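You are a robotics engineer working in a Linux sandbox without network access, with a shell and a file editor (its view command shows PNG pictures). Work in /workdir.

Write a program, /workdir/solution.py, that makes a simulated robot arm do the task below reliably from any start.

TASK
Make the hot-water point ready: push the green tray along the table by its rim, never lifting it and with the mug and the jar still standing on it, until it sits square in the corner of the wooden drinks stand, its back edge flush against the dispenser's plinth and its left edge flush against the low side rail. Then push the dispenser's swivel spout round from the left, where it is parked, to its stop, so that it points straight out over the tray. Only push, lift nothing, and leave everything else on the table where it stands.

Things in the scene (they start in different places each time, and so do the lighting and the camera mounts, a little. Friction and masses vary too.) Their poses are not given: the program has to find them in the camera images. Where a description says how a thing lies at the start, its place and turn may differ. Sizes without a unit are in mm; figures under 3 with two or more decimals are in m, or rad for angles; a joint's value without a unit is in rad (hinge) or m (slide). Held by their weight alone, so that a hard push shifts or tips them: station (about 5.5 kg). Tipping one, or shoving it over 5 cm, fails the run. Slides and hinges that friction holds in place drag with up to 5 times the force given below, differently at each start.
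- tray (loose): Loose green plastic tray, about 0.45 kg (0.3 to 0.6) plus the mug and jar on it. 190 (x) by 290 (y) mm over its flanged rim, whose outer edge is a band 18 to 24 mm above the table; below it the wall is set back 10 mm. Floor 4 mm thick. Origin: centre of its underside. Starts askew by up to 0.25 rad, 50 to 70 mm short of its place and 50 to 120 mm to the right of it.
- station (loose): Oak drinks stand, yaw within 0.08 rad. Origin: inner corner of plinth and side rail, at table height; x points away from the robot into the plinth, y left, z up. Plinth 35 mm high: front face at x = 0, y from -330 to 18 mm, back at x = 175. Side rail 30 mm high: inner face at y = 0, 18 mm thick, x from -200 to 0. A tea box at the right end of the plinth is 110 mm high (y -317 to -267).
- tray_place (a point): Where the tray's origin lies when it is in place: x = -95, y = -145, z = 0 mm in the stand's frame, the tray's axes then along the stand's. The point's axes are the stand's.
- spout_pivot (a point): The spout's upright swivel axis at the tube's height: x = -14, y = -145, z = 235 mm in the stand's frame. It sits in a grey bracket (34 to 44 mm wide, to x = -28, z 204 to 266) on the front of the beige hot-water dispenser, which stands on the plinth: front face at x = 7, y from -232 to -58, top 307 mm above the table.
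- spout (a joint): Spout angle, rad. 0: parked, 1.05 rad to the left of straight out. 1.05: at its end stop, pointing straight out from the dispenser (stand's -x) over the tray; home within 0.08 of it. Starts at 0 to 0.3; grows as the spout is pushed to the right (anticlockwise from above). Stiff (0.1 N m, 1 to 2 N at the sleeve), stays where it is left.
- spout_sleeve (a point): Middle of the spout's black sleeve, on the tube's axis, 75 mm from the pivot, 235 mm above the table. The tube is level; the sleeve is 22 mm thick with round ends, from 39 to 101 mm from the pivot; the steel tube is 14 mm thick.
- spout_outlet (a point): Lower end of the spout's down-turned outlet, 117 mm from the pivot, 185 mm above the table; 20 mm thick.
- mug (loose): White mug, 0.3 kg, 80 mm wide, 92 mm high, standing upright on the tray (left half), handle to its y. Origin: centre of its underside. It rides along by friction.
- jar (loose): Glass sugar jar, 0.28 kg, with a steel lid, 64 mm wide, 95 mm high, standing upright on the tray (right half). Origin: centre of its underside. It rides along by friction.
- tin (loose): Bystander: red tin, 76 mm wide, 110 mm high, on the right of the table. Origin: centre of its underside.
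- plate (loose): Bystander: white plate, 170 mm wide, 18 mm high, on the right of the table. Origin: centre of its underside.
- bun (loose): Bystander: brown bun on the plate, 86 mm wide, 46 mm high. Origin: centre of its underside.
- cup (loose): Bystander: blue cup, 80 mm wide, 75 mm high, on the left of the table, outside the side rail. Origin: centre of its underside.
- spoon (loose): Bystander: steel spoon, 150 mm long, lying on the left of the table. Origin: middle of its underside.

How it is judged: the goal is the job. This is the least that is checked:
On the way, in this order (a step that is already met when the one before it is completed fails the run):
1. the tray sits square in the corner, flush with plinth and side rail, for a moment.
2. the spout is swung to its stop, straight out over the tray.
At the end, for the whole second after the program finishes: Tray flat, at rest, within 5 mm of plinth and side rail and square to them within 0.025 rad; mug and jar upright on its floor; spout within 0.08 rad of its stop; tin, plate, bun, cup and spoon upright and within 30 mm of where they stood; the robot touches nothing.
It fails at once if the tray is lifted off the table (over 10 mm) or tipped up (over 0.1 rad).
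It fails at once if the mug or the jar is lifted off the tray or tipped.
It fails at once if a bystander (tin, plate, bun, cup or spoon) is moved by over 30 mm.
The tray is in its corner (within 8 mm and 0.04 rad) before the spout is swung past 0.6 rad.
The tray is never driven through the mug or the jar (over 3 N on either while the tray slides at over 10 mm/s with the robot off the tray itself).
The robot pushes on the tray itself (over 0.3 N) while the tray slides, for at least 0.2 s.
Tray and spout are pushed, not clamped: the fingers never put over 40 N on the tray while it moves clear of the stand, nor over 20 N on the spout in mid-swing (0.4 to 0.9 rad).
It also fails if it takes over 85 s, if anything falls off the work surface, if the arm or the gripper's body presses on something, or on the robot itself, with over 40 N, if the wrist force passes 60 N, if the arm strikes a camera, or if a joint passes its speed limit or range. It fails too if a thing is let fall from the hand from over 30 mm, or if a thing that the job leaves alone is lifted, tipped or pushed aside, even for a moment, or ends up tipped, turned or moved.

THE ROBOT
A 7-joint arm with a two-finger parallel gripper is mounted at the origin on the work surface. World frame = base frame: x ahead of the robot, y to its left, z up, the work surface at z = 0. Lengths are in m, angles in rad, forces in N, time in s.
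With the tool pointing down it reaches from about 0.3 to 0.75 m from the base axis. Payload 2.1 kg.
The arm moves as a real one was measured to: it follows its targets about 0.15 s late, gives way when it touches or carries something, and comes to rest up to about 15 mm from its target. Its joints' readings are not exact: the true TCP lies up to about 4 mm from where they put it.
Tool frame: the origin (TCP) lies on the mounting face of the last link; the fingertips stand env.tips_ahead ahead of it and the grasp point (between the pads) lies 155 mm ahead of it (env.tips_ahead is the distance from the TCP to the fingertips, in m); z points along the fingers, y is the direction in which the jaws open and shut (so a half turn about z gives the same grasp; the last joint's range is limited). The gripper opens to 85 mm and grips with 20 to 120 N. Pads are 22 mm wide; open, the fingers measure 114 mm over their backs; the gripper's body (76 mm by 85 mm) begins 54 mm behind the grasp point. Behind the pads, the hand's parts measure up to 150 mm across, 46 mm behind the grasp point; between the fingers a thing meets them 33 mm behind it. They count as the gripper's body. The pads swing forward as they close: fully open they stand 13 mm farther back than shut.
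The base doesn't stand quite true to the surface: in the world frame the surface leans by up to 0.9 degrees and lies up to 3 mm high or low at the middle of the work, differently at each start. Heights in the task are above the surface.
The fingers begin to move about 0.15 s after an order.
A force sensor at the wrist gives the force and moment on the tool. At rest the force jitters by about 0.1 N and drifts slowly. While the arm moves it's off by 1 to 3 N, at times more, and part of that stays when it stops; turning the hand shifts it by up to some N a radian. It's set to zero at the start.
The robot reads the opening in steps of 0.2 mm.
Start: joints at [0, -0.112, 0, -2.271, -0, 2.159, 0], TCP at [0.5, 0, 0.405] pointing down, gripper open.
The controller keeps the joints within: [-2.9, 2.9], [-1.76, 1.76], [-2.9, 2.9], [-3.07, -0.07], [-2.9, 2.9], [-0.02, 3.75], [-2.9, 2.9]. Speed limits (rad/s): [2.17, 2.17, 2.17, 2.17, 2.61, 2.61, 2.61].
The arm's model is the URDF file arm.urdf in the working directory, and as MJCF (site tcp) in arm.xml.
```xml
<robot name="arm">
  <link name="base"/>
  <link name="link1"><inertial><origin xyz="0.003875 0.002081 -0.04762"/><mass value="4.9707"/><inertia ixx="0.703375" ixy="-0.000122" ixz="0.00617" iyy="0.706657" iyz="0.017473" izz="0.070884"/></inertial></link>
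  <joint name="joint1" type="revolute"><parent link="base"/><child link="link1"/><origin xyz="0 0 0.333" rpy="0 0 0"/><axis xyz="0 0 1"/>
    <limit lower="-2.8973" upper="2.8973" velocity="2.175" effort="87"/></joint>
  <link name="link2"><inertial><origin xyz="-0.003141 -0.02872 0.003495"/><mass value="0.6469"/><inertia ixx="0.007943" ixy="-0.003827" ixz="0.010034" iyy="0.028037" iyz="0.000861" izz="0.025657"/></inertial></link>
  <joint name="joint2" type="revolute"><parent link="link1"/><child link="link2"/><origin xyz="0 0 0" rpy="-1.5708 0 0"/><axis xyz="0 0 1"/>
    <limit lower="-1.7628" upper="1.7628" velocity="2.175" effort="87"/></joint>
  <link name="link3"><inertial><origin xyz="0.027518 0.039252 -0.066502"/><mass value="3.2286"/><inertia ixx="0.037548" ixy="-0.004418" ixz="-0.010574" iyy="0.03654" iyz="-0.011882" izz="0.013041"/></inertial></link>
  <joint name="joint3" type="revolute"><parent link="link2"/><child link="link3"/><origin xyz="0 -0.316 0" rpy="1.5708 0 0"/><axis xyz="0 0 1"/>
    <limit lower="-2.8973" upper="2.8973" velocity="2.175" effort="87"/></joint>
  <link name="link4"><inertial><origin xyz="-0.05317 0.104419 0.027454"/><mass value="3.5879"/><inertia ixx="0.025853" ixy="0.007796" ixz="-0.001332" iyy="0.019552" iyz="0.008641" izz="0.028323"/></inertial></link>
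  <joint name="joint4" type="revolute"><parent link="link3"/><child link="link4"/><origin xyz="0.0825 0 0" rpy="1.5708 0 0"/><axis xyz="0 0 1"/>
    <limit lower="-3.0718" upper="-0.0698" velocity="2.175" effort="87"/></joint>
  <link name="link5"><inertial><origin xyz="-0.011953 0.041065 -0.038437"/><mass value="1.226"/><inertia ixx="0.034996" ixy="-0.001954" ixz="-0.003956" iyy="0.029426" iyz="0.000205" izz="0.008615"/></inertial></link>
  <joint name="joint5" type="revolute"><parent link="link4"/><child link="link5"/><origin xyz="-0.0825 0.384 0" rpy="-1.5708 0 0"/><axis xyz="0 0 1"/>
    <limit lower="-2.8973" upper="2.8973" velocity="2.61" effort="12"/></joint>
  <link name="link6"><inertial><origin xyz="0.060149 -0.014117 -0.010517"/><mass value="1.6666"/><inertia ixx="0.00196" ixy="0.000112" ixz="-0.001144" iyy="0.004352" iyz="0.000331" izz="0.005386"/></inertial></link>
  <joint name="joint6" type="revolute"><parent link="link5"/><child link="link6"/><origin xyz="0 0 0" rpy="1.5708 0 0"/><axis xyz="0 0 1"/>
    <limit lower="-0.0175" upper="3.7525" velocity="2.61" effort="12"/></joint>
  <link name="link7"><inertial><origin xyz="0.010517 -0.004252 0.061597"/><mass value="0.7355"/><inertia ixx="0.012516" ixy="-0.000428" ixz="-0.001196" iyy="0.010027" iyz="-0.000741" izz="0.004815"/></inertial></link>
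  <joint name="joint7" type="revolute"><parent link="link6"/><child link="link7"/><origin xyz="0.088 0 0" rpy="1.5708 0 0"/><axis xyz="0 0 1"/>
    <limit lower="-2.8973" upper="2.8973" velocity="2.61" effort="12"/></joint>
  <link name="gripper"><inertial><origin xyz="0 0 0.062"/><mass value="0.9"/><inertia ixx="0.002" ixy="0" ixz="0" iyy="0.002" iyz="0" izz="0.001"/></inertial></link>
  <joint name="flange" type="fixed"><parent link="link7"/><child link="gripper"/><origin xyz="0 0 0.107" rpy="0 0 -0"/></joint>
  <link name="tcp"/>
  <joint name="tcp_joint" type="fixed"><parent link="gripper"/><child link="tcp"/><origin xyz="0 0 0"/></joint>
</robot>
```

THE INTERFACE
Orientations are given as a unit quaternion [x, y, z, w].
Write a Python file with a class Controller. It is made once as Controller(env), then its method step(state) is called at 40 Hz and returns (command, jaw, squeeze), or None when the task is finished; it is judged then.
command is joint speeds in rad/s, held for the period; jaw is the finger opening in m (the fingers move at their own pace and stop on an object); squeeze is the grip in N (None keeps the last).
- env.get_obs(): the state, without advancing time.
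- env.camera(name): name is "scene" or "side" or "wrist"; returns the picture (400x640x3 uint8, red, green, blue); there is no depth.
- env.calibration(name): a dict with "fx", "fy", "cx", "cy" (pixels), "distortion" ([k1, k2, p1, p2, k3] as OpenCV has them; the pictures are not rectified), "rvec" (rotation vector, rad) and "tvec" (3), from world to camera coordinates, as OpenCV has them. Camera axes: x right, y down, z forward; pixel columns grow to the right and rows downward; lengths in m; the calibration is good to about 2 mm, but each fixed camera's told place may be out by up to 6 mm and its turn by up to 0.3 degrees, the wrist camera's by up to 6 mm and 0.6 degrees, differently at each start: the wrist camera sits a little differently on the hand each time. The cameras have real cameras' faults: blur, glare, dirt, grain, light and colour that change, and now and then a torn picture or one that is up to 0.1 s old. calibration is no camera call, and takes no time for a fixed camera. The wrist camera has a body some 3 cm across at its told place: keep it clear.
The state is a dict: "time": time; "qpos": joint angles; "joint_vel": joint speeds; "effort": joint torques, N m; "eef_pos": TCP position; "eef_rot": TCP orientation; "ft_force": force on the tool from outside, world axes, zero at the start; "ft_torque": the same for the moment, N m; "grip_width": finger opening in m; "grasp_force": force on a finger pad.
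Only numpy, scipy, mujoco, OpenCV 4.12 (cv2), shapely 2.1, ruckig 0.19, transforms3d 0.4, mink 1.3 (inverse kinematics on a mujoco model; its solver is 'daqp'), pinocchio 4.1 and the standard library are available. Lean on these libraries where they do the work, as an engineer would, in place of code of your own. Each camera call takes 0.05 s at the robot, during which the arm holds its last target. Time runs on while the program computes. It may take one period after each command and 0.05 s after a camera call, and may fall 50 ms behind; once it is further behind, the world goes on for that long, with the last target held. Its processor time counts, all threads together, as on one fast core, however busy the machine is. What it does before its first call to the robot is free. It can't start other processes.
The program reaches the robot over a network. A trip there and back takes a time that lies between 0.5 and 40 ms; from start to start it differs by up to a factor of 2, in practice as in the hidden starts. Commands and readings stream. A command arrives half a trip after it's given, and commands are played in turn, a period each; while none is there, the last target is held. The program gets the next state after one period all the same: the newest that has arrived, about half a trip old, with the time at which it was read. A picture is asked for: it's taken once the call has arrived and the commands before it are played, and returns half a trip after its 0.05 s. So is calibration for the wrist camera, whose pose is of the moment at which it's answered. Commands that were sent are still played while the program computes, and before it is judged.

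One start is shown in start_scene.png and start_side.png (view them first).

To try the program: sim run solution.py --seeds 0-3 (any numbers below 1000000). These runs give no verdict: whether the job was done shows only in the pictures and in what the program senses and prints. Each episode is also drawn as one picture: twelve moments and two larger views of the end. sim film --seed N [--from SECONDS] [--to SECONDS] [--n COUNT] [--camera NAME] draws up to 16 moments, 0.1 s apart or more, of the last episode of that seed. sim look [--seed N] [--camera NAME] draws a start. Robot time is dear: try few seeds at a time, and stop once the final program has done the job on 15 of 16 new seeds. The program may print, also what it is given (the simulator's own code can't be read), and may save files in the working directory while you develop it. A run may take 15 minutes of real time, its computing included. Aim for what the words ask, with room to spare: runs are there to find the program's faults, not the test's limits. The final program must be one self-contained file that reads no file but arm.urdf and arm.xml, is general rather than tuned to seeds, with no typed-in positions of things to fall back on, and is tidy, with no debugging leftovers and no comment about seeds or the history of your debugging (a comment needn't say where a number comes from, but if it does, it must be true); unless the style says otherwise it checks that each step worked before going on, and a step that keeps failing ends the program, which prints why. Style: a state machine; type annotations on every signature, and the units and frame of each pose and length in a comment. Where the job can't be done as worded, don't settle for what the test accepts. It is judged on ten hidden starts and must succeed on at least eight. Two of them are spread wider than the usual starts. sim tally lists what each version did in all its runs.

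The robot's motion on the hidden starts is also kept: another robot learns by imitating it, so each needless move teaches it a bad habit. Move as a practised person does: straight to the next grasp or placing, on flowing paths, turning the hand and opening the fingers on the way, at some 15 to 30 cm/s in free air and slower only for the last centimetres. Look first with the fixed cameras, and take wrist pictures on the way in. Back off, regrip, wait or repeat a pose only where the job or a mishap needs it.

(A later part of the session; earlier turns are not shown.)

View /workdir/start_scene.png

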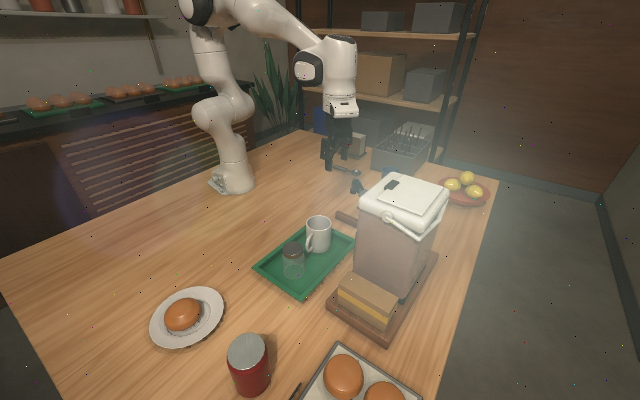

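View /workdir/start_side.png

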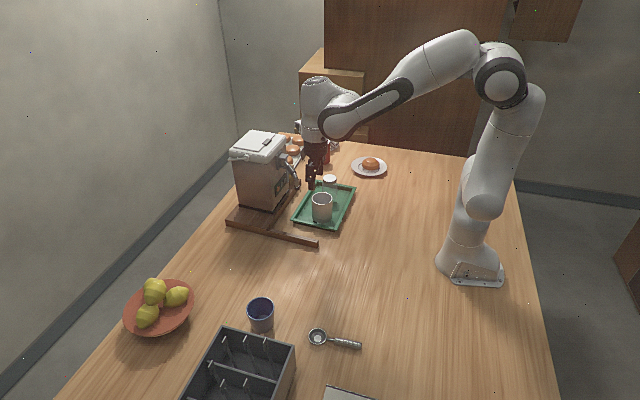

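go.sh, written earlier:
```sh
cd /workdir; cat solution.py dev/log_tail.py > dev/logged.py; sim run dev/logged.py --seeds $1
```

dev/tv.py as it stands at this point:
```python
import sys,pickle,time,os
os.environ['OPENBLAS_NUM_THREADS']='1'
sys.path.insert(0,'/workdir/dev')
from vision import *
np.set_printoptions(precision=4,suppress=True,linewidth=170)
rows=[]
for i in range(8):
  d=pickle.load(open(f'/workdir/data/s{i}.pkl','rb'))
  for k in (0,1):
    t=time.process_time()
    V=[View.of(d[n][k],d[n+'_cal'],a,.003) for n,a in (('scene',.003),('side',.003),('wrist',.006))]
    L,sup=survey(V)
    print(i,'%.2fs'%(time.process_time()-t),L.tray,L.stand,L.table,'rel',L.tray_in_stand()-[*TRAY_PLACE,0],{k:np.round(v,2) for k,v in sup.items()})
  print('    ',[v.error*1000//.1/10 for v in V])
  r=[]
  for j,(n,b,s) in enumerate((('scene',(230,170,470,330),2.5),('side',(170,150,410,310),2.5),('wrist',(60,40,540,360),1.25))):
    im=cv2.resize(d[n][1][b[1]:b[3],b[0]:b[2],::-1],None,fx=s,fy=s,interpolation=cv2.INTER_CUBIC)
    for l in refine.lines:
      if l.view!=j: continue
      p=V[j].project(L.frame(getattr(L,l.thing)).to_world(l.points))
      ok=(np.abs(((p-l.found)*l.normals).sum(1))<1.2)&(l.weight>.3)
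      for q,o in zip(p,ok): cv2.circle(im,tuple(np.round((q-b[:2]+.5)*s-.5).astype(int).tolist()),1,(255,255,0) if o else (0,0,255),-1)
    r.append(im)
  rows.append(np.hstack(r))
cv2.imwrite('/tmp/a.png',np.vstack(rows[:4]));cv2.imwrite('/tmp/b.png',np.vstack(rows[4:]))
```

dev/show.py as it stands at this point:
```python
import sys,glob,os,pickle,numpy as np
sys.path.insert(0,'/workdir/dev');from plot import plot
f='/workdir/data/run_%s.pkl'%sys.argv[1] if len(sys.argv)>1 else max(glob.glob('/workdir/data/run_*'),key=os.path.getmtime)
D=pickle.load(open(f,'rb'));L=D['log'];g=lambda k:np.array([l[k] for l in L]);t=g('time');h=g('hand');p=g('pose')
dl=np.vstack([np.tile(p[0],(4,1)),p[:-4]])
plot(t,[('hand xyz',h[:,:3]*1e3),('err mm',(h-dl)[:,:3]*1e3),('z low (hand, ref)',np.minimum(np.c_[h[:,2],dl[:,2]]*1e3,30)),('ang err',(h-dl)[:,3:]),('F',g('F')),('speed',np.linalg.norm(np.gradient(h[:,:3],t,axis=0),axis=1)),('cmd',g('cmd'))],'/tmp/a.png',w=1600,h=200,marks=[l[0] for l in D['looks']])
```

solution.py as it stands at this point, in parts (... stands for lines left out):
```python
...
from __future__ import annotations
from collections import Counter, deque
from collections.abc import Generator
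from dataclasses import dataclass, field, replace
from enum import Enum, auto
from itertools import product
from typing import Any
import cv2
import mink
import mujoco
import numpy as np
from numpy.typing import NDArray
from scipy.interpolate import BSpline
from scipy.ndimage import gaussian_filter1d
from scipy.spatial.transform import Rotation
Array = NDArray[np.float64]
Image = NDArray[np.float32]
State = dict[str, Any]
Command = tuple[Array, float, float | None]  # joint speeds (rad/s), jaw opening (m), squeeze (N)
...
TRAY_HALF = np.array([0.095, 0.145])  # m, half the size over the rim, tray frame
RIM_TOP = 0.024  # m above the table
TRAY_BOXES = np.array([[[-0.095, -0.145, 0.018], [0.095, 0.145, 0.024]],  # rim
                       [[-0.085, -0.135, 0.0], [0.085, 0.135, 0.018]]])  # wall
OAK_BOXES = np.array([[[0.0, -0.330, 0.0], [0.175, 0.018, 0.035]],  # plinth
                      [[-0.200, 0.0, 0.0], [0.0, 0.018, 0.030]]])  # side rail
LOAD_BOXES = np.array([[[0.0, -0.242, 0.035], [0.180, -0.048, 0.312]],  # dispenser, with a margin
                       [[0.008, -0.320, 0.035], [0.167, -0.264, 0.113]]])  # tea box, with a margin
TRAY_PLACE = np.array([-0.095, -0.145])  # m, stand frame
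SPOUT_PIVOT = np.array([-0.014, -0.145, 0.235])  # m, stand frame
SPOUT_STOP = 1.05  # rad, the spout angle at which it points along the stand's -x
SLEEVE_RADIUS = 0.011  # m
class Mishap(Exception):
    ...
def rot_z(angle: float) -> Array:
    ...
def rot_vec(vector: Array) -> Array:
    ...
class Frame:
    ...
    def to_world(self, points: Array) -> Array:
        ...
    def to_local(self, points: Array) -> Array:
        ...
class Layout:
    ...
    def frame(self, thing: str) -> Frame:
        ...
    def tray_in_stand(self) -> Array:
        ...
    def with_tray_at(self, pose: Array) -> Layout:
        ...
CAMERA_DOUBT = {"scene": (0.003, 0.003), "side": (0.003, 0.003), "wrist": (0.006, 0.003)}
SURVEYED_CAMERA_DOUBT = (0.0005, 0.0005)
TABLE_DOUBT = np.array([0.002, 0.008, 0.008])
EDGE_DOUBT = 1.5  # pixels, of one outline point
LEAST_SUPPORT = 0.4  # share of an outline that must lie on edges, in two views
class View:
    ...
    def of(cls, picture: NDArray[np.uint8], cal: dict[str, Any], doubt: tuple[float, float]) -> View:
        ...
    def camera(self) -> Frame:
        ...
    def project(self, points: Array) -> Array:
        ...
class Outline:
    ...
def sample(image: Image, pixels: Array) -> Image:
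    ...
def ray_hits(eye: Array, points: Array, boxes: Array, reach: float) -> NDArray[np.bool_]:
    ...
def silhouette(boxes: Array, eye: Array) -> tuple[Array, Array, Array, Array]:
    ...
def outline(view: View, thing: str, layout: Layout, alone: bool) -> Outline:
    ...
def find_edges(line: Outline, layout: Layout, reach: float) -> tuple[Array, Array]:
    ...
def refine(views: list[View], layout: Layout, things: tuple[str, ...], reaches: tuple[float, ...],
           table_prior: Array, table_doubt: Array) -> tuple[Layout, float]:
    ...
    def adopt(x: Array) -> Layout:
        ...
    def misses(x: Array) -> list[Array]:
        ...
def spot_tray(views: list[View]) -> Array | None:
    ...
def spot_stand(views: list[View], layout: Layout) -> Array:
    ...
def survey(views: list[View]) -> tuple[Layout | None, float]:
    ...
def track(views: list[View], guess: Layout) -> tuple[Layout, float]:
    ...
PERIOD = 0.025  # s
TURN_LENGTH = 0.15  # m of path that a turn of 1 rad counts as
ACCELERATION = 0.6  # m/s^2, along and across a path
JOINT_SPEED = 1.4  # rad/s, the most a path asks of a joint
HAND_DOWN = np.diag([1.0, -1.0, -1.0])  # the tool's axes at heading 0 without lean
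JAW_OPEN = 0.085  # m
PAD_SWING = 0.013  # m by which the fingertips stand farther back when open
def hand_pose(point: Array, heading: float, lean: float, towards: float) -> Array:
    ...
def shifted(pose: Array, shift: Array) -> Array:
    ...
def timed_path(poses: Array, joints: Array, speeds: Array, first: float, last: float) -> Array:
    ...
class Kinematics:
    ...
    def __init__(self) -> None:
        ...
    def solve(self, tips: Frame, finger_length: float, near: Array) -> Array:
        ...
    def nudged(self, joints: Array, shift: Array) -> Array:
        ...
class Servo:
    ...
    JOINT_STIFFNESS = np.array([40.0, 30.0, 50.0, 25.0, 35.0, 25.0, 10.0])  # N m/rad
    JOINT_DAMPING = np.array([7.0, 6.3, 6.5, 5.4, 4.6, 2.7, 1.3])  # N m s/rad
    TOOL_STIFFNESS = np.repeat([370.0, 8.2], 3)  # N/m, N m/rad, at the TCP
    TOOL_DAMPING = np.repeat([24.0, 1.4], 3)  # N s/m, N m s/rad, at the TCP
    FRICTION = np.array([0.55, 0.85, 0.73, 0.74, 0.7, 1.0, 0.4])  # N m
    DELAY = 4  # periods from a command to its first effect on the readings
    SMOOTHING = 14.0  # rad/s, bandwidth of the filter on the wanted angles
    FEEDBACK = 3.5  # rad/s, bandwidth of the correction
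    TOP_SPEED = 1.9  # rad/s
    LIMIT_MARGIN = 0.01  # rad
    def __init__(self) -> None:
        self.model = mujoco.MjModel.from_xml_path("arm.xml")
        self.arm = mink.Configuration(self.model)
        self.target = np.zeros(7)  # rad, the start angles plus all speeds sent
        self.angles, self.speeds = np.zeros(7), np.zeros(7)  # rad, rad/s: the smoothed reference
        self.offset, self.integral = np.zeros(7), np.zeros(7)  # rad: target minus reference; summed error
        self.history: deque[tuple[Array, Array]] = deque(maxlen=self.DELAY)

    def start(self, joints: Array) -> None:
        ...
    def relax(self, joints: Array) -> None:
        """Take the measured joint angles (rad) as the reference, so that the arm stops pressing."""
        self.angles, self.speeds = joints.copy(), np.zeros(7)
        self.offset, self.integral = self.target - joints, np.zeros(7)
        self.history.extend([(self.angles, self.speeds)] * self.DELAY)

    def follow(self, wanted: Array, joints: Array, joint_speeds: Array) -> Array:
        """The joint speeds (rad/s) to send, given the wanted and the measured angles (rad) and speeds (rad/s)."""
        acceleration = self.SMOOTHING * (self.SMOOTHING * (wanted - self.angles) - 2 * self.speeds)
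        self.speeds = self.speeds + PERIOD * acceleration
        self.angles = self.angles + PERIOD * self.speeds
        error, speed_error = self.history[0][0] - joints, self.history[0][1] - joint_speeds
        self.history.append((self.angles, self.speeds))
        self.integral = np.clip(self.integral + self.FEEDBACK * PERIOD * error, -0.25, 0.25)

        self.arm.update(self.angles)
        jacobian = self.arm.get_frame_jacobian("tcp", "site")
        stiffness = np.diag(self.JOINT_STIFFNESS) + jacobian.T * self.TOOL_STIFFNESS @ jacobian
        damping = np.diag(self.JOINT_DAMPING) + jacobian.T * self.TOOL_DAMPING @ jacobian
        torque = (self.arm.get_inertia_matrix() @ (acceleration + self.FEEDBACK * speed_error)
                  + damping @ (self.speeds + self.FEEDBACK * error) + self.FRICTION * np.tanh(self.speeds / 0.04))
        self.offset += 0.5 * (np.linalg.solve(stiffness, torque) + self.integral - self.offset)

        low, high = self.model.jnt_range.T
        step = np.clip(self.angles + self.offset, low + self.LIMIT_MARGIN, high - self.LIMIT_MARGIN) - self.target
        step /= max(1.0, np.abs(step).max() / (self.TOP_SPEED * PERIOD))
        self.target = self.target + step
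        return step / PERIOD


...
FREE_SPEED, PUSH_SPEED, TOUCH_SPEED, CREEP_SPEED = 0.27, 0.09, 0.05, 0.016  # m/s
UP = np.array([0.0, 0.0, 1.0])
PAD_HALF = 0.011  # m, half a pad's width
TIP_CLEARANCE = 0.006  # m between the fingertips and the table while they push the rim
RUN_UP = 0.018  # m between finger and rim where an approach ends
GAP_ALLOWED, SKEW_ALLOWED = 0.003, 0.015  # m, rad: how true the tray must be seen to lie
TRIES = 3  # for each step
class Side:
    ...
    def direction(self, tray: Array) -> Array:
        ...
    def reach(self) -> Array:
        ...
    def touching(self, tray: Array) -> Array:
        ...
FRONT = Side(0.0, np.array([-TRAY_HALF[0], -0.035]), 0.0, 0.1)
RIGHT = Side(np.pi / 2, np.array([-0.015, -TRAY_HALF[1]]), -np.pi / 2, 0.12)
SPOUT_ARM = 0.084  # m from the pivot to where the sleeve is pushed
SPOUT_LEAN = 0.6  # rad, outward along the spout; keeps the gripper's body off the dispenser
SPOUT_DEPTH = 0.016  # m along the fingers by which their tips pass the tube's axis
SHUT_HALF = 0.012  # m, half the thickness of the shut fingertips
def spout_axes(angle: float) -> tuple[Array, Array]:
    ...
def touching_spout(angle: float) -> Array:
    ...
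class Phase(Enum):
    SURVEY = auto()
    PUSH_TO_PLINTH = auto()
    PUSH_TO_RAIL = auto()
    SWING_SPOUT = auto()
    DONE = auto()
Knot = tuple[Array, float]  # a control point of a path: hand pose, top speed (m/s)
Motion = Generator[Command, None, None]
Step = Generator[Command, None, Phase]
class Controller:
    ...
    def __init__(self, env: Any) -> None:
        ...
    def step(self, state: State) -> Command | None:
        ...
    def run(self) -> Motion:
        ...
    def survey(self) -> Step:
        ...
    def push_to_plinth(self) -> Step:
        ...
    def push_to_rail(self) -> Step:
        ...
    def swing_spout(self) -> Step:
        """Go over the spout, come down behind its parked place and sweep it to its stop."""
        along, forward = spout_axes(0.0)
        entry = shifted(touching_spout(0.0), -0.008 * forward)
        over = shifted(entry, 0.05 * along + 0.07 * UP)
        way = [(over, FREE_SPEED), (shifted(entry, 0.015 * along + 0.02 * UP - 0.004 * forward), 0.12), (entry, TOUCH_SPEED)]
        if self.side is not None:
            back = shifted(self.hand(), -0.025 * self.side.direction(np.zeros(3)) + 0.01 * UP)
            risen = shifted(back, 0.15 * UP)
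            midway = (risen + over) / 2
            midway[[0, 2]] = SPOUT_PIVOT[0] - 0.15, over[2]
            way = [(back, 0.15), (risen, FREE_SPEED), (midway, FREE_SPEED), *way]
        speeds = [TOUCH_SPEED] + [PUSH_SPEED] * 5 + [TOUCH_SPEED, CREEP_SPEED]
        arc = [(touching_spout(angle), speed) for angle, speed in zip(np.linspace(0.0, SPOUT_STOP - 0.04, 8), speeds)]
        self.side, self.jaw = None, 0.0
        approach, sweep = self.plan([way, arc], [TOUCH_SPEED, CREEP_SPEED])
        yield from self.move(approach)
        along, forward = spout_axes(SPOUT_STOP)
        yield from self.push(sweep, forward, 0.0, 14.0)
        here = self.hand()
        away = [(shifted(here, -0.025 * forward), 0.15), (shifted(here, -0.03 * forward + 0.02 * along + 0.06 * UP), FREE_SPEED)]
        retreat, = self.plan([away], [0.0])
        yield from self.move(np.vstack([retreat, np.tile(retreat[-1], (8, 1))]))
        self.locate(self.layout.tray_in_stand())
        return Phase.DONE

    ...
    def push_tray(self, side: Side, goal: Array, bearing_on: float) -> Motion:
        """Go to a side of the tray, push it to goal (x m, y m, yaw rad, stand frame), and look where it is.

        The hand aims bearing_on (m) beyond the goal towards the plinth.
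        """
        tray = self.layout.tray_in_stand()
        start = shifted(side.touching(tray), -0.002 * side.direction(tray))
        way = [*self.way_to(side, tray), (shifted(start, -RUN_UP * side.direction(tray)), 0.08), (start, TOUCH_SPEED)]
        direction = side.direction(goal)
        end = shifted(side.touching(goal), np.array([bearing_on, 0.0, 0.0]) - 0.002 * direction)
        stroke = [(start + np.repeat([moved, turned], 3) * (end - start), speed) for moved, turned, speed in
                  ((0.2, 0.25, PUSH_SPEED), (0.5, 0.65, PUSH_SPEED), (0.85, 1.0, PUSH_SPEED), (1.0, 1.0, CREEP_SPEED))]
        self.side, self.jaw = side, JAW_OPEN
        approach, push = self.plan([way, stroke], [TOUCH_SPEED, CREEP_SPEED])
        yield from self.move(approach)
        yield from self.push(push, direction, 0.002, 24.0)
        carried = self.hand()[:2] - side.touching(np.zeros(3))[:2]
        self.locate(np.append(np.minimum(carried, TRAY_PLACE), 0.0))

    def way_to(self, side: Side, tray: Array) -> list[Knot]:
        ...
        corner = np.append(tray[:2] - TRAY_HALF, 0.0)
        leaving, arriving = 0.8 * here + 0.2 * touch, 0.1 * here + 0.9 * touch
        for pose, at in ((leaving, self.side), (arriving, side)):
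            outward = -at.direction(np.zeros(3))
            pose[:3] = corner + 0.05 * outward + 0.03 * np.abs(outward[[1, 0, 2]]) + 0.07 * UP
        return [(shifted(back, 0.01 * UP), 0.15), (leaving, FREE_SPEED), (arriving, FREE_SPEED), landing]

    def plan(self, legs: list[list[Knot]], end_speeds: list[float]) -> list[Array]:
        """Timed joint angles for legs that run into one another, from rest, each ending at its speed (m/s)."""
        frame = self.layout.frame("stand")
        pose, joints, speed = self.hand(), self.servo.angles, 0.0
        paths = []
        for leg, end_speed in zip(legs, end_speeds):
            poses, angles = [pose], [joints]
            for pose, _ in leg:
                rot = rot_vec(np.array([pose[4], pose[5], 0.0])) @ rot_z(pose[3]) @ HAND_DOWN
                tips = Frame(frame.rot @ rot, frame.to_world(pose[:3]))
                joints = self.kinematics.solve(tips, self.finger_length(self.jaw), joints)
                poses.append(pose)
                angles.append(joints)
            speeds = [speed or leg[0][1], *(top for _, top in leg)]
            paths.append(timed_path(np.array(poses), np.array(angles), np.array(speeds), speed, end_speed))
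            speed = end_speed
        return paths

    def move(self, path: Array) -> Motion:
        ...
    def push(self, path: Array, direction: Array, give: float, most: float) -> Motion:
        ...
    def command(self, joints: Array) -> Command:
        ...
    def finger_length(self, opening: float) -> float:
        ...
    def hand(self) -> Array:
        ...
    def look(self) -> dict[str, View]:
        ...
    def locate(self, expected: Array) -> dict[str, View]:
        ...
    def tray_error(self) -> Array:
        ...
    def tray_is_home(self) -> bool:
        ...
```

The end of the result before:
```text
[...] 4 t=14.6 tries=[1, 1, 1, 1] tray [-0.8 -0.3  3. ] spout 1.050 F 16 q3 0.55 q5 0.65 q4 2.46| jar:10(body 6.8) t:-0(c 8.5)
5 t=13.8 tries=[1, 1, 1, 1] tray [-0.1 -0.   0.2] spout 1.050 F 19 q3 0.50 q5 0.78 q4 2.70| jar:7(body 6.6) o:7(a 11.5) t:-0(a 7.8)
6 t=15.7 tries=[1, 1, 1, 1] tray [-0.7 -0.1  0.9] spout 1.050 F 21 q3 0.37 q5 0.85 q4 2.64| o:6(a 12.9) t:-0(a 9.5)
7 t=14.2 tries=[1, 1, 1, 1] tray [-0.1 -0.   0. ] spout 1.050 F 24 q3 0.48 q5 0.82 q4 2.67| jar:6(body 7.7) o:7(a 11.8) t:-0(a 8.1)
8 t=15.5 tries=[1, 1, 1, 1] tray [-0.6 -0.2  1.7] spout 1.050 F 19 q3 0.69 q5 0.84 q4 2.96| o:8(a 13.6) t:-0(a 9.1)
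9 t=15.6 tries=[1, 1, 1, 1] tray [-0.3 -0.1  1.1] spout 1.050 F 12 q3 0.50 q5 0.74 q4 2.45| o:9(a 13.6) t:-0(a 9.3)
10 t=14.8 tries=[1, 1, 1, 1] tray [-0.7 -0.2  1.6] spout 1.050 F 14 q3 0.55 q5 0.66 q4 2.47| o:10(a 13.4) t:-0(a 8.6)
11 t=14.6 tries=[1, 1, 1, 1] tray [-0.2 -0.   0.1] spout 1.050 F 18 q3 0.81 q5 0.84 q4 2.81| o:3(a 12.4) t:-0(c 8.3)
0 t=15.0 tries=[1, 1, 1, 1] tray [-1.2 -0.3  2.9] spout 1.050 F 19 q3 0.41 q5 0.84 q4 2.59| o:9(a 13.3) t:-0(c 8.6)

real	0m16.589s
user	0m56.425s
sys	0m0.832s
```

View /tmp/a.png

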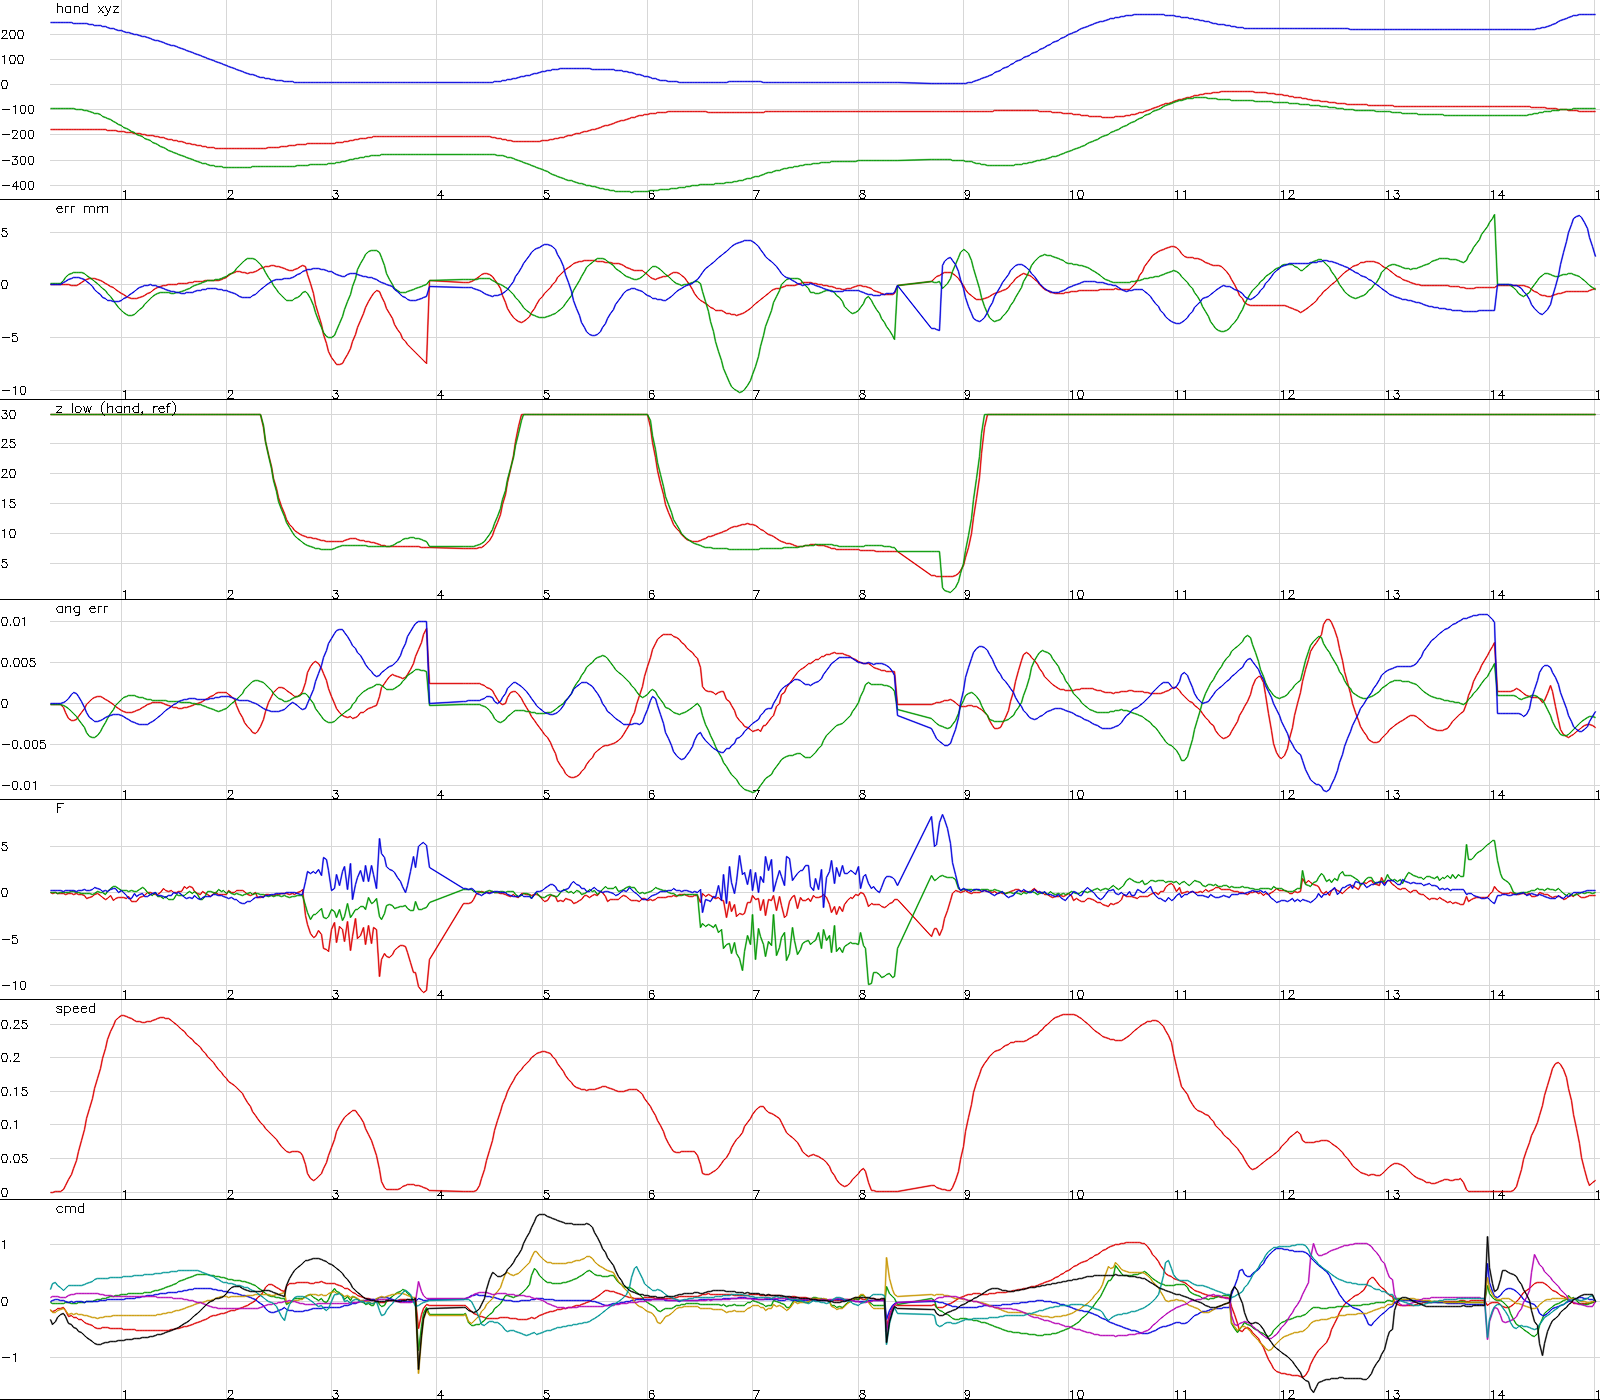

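```bash
cd /workdir; python - <<'E'
s=open('solution.py').read()
s=s.replace('''        self.side, self.jaw = None, 0.0
        approach, sweep = self.plan([way, arc], [TOUCH_SPEED, CREEP_SPEED])
        yield from self.move(approach)
''','''        self.side = None
        approach, sweep = self.plan([way, arc], [TOUCH_SPEED, CREEP_SPEED], 0.0)
        for joints in approach:
            if self.hand()[2] > RIM_TOP:  # the fingers lengthen as they shut
                self.jaw = 0.0
            yield self.command(joints)
''')
s=s.replace("self.plan([away], [0.0])","self.plan([away], [0.0], 0.0)").replace("self.plan([way, stroke], [TOUCH_SPEED, CREEP_SPEED])","self.plan([way, stroke], [TOUCH_SPEED, CREEP_SPEED], JAW_OPEN)")
s=s.replace('''end_speeds: list[float]) -> list[Array]:
        """Timed joint angles for legs that run into one another, from rest, each ending at its speed (m/s)."""''','''end_speeds: list[float], opening: float) -> list[Array]:
        """Timed joint angles (rad) for legs that run into one another, each ending at its speed (m/s).

        The first starts from rest. The fingertips are placed as they are at this jaw opening (m).
        """''').replace("self.finger_length(self.jaw)","self.finger_length(opening)")
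s=s.replace('''        self.offset, self.integral = np.zeros(7), np.zeros(7)  # rad: target minus reference; summed error
''','''        self.offset = np.zeros(7)  # rad, the correction added to the reference
        self.integral = np.zeros(7)  # rad, the summed error
        self.preload = np.zeros(7)  # rad, what is left of the springs' tension after relax()
''')
s=s.replace("self.offset, self.integral = self.target - joints, np.zeros(7)","self.offset, self.integral, self.preload = np.zeros(7), np.zeros(7), self.target - joints")
s=s.replace('''        low, high = self.model.jnt_range.T
        step = np.clip(self.angles + self.offset, low + self.LIMIT_MARGIN, high - self.LIMIT_MARGIN) - self.target''','''        self.preload *= 0.8

        low, high = self.model.jnt_range.T
        target = np.clip(self.angles + self.offset + self.preload, low + self.LIMIT_MARGIN, high - self.LIMIT_MARGIN)
        step = target - self.target''').replace("self.offset)\n\n        self.preload","self.offset)\n        self.preload")
open('solution.py','w').write(s)
E
sh dev/go.sh 2 && python dev/show.py
```

View /tmp/a.png

```text
seed 2: ran (16.17 s, 0.08 s of it while the program computed)
  peaks (forces smoothed over 0.04 s; joint_speed as a share of its limit): {'wrist_N': 13.22, 'joint_speed': 0.68}
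  printed:
    Tray: -0.1 mm from the plinth, 80.9 mm from the rail, -0.007 rad askew.
    Tray: 2.4 mm from the plinth, 0.2 mm from the rail, -0.002 rad askew.
    Tray: 0.9 mm from the plinth, -0.1 mm from the rail, 0.011 rad askew.
    Done: the tray is in its corner and the spout at its stop.
    /workdir/data/run_3791027.pkl
seed 2 drawn, picture: /workdir/pics/film_12_2.png
1 run
```

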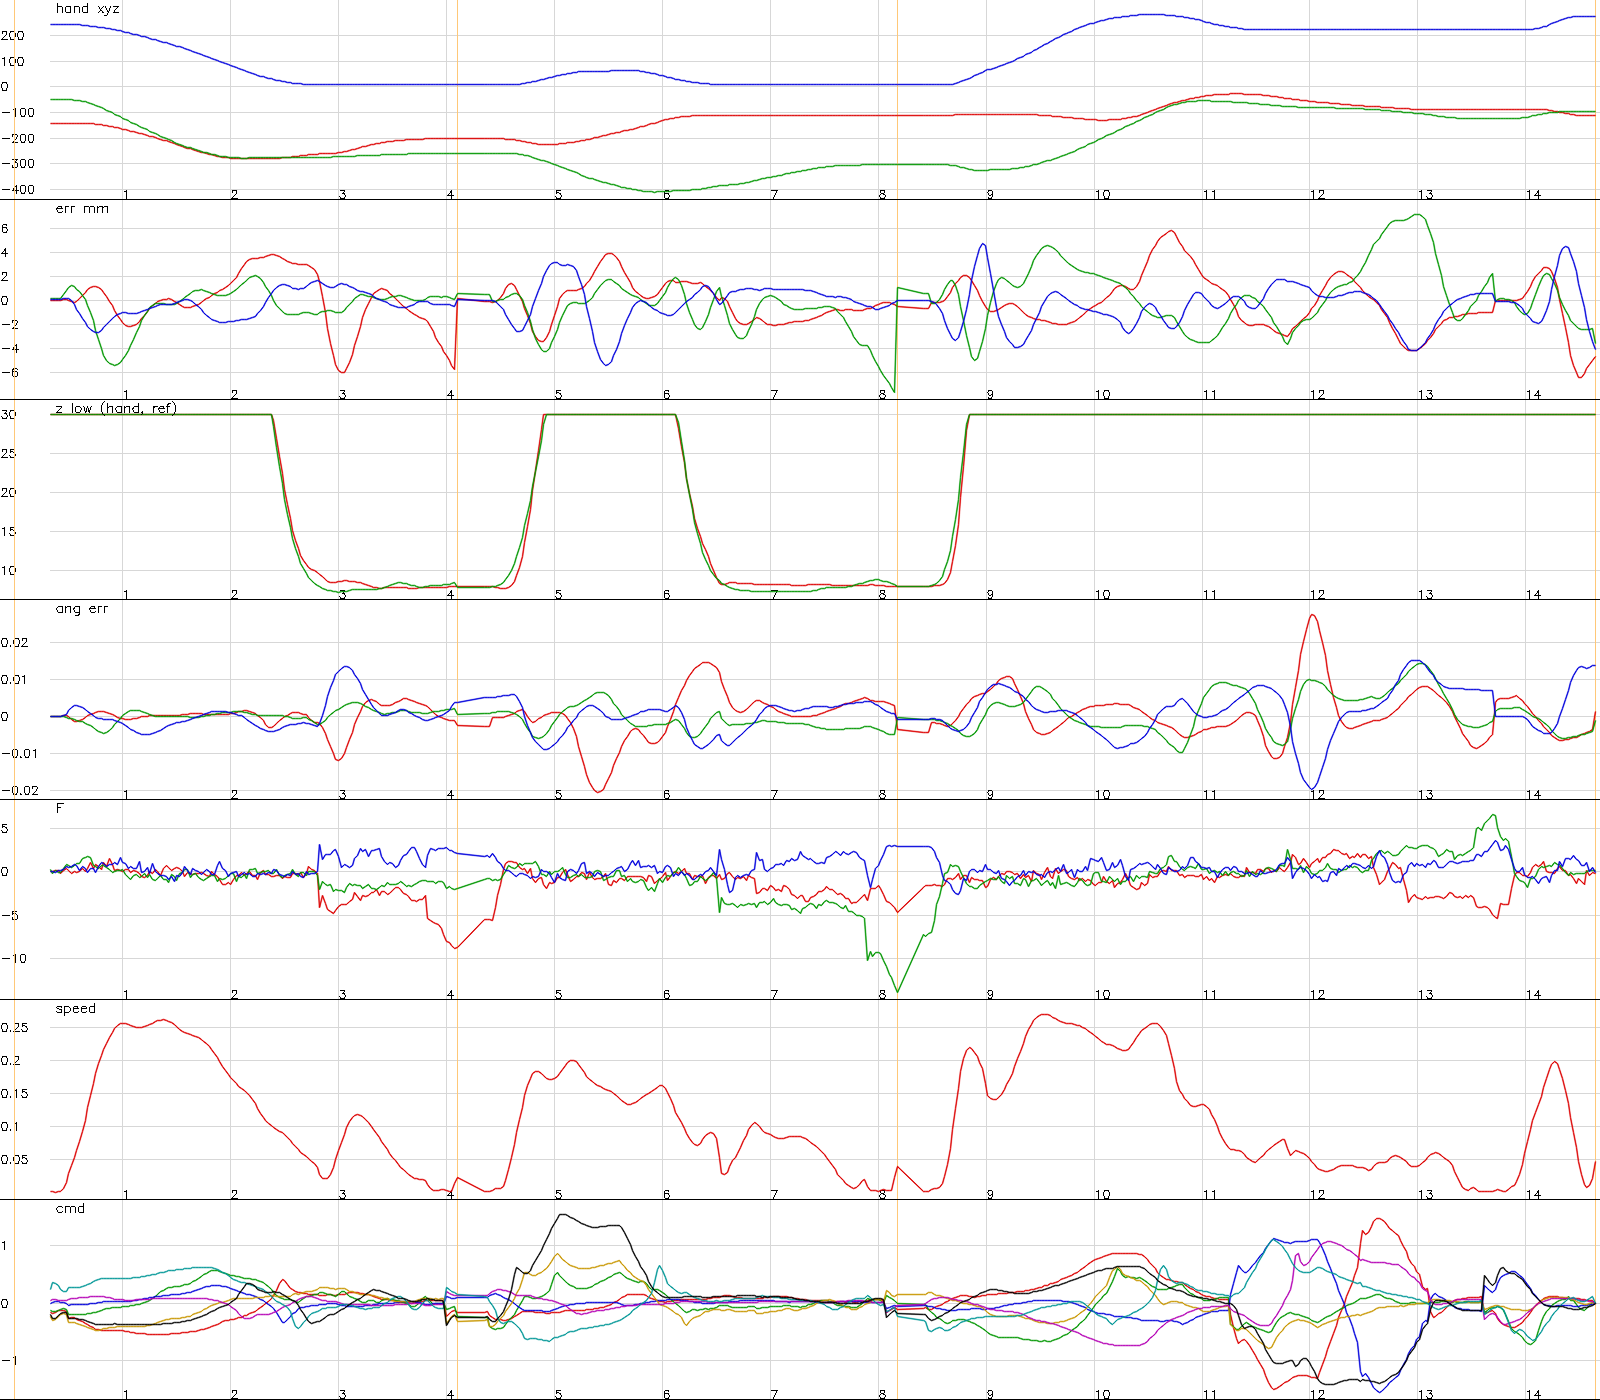

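View /workdir/pics/film_12_2.png

```bash
cd /workdir; cat > dev/looks.py <<'E'
import sys,glob,os,pickle
sys.path.insert(0,'/workdir');import solution as S
from solution import *
np.set_printoptions(precision=2,suppress=True,linewidth=170)
def replay(f,draw=False):
  D=pickle.load(open(f,'rb'));cams={};rows=[]
  for k,(t,n,lay) in enumerate(D['looks']):
    V=[]
    for name,im,cal in D['shots'][n:n+3]:
        v=View.of(im,cal,CAMERA_DOUBT[name])
        if name in cams: v=replace(v,told=cams[name],doubt=SURVEYED_CAMERA_DOUBT)
        V.append(v)
    if k==0: L,sup=survey(V);cams={'scene':V[0].camera(),'side':V[1].camera()}
    else: L,sup=track(V,Layout(**lay))
    print(k,'%.1f'%t,'rel',(L.tray_in_stand()-[*TRAY_PLACE,0])*1e3,'stand',L.stand*1e3,'sup %.2f'%sup,'wrist',V[2].error*1e3)
    if draw and k:
      r=[]
      for j,(b,s) in enumerate((((230,130,470,330),2.4),((170,110,410,310),2.4),((0,0,640,400),1.2))):
        im=cv2.resize(D['shots'][n+j][1][b[1]:b[3],b[0]:b[2],::-1],None,fx=s,fy=s,interpolation=cv2.INTER_CUBIC)
        for th in ('tray','stand'):
          l=outline(V[j],th,L,False)
          if len(l.points)<2: continue
          fo,w=find_edges(l,L,2);p=V[j].project(L.frame(th).to_world(l.points));ok=(np.abs(((p-fo)*l.normals).sum(1))<1.2)&(w>.3)
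          for q,o in zip(p,ok): cv2.circle(im,tuple(np.round((q-b[:2]+.5)*s-.5).astype(int).tolist()),1,(255,255,0) if o else (0,0,255),-1)
        r.append(im)
      rows.append(np.hstack(r))
  if draw: cv2.imwrite('/tmp/b.png',np.vstack(rows))
if __name__=='__main__':
  replay('/workdir/data/run_%s.pkl'%sys.argv[1] if len(sys.argv)>1 else max(glob.glob('/workdir/data/run_*'),key=os.path.getmtime),True)
E
python dev/looks.py
```

View /tmp/b.png

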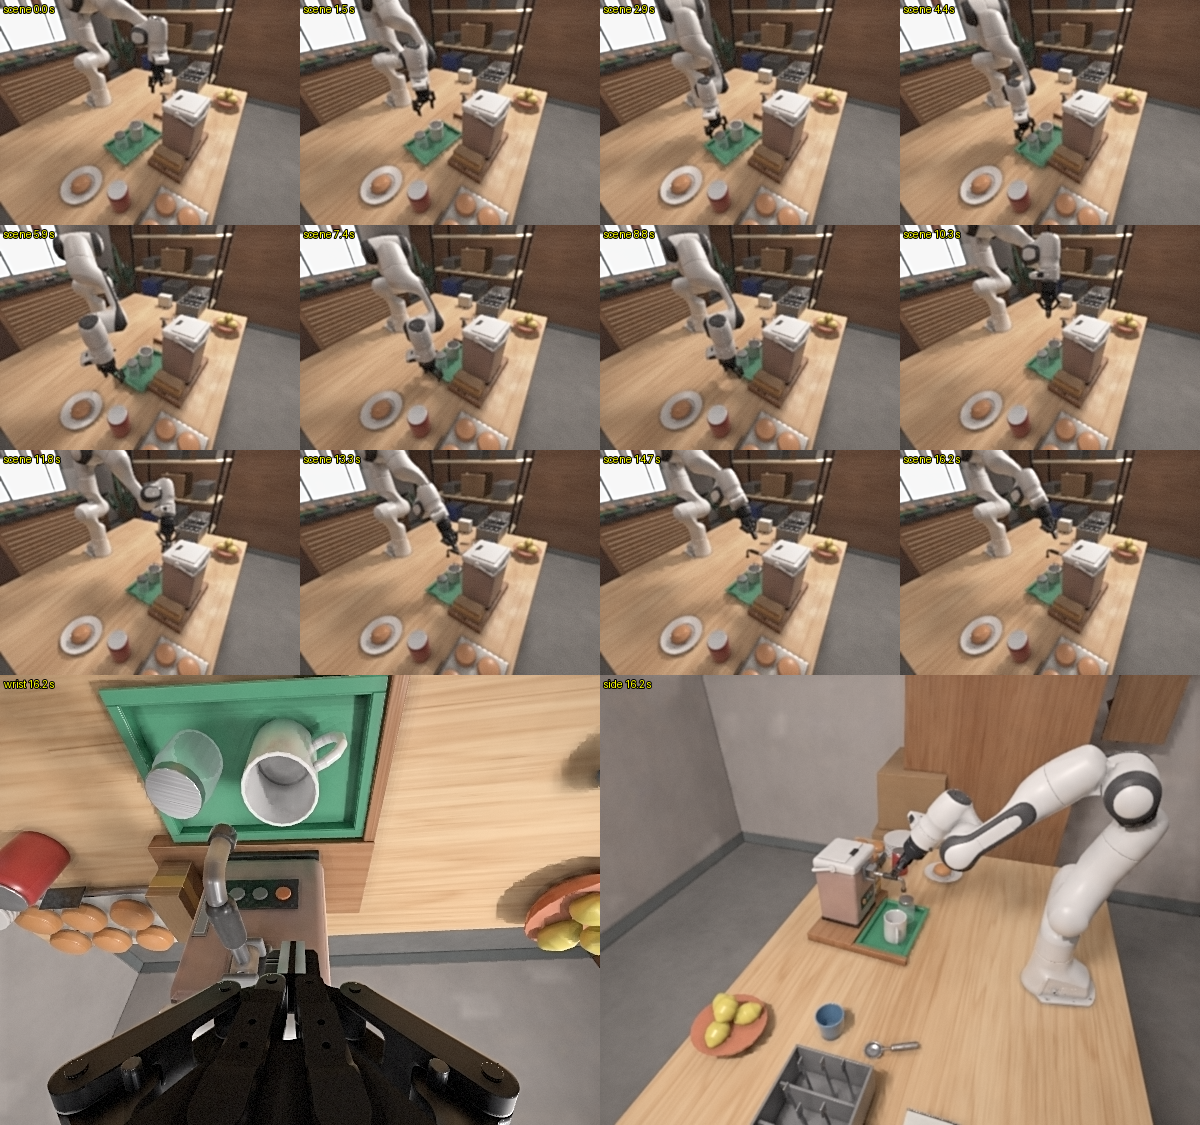

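```text
0 0.0 rel [ -58.05 -107.15 -113.24] stand [646.27  41.48 -71.26] sup 0.94 wrist [ 0.1   4.18 -7.83  3.31 -0.84 -1.3 ]
1 4.1 rel [  0.11 -80.86  -6.51] stand [645.51  41.4  -68.98] sup 0.72 wrist [ 0.21  0.92 -2.65  1.04 -2.98 -0.98]
2 8.2 rel [-2.37 -0.21 -1.48] stand [645.22  40.8  -66.3 ] sup 0.87 wrist [ 4.43 -1.16 -1.   -0.24 -5.14 -2.27]
3 14.6 rel [-0.87  0.06 10.56] stand [645.62  41.65 -70.81] sup 0.91 wrist [ 0.86  1.46 -4.04 -0.73 -1.09 -0.4 ]
```

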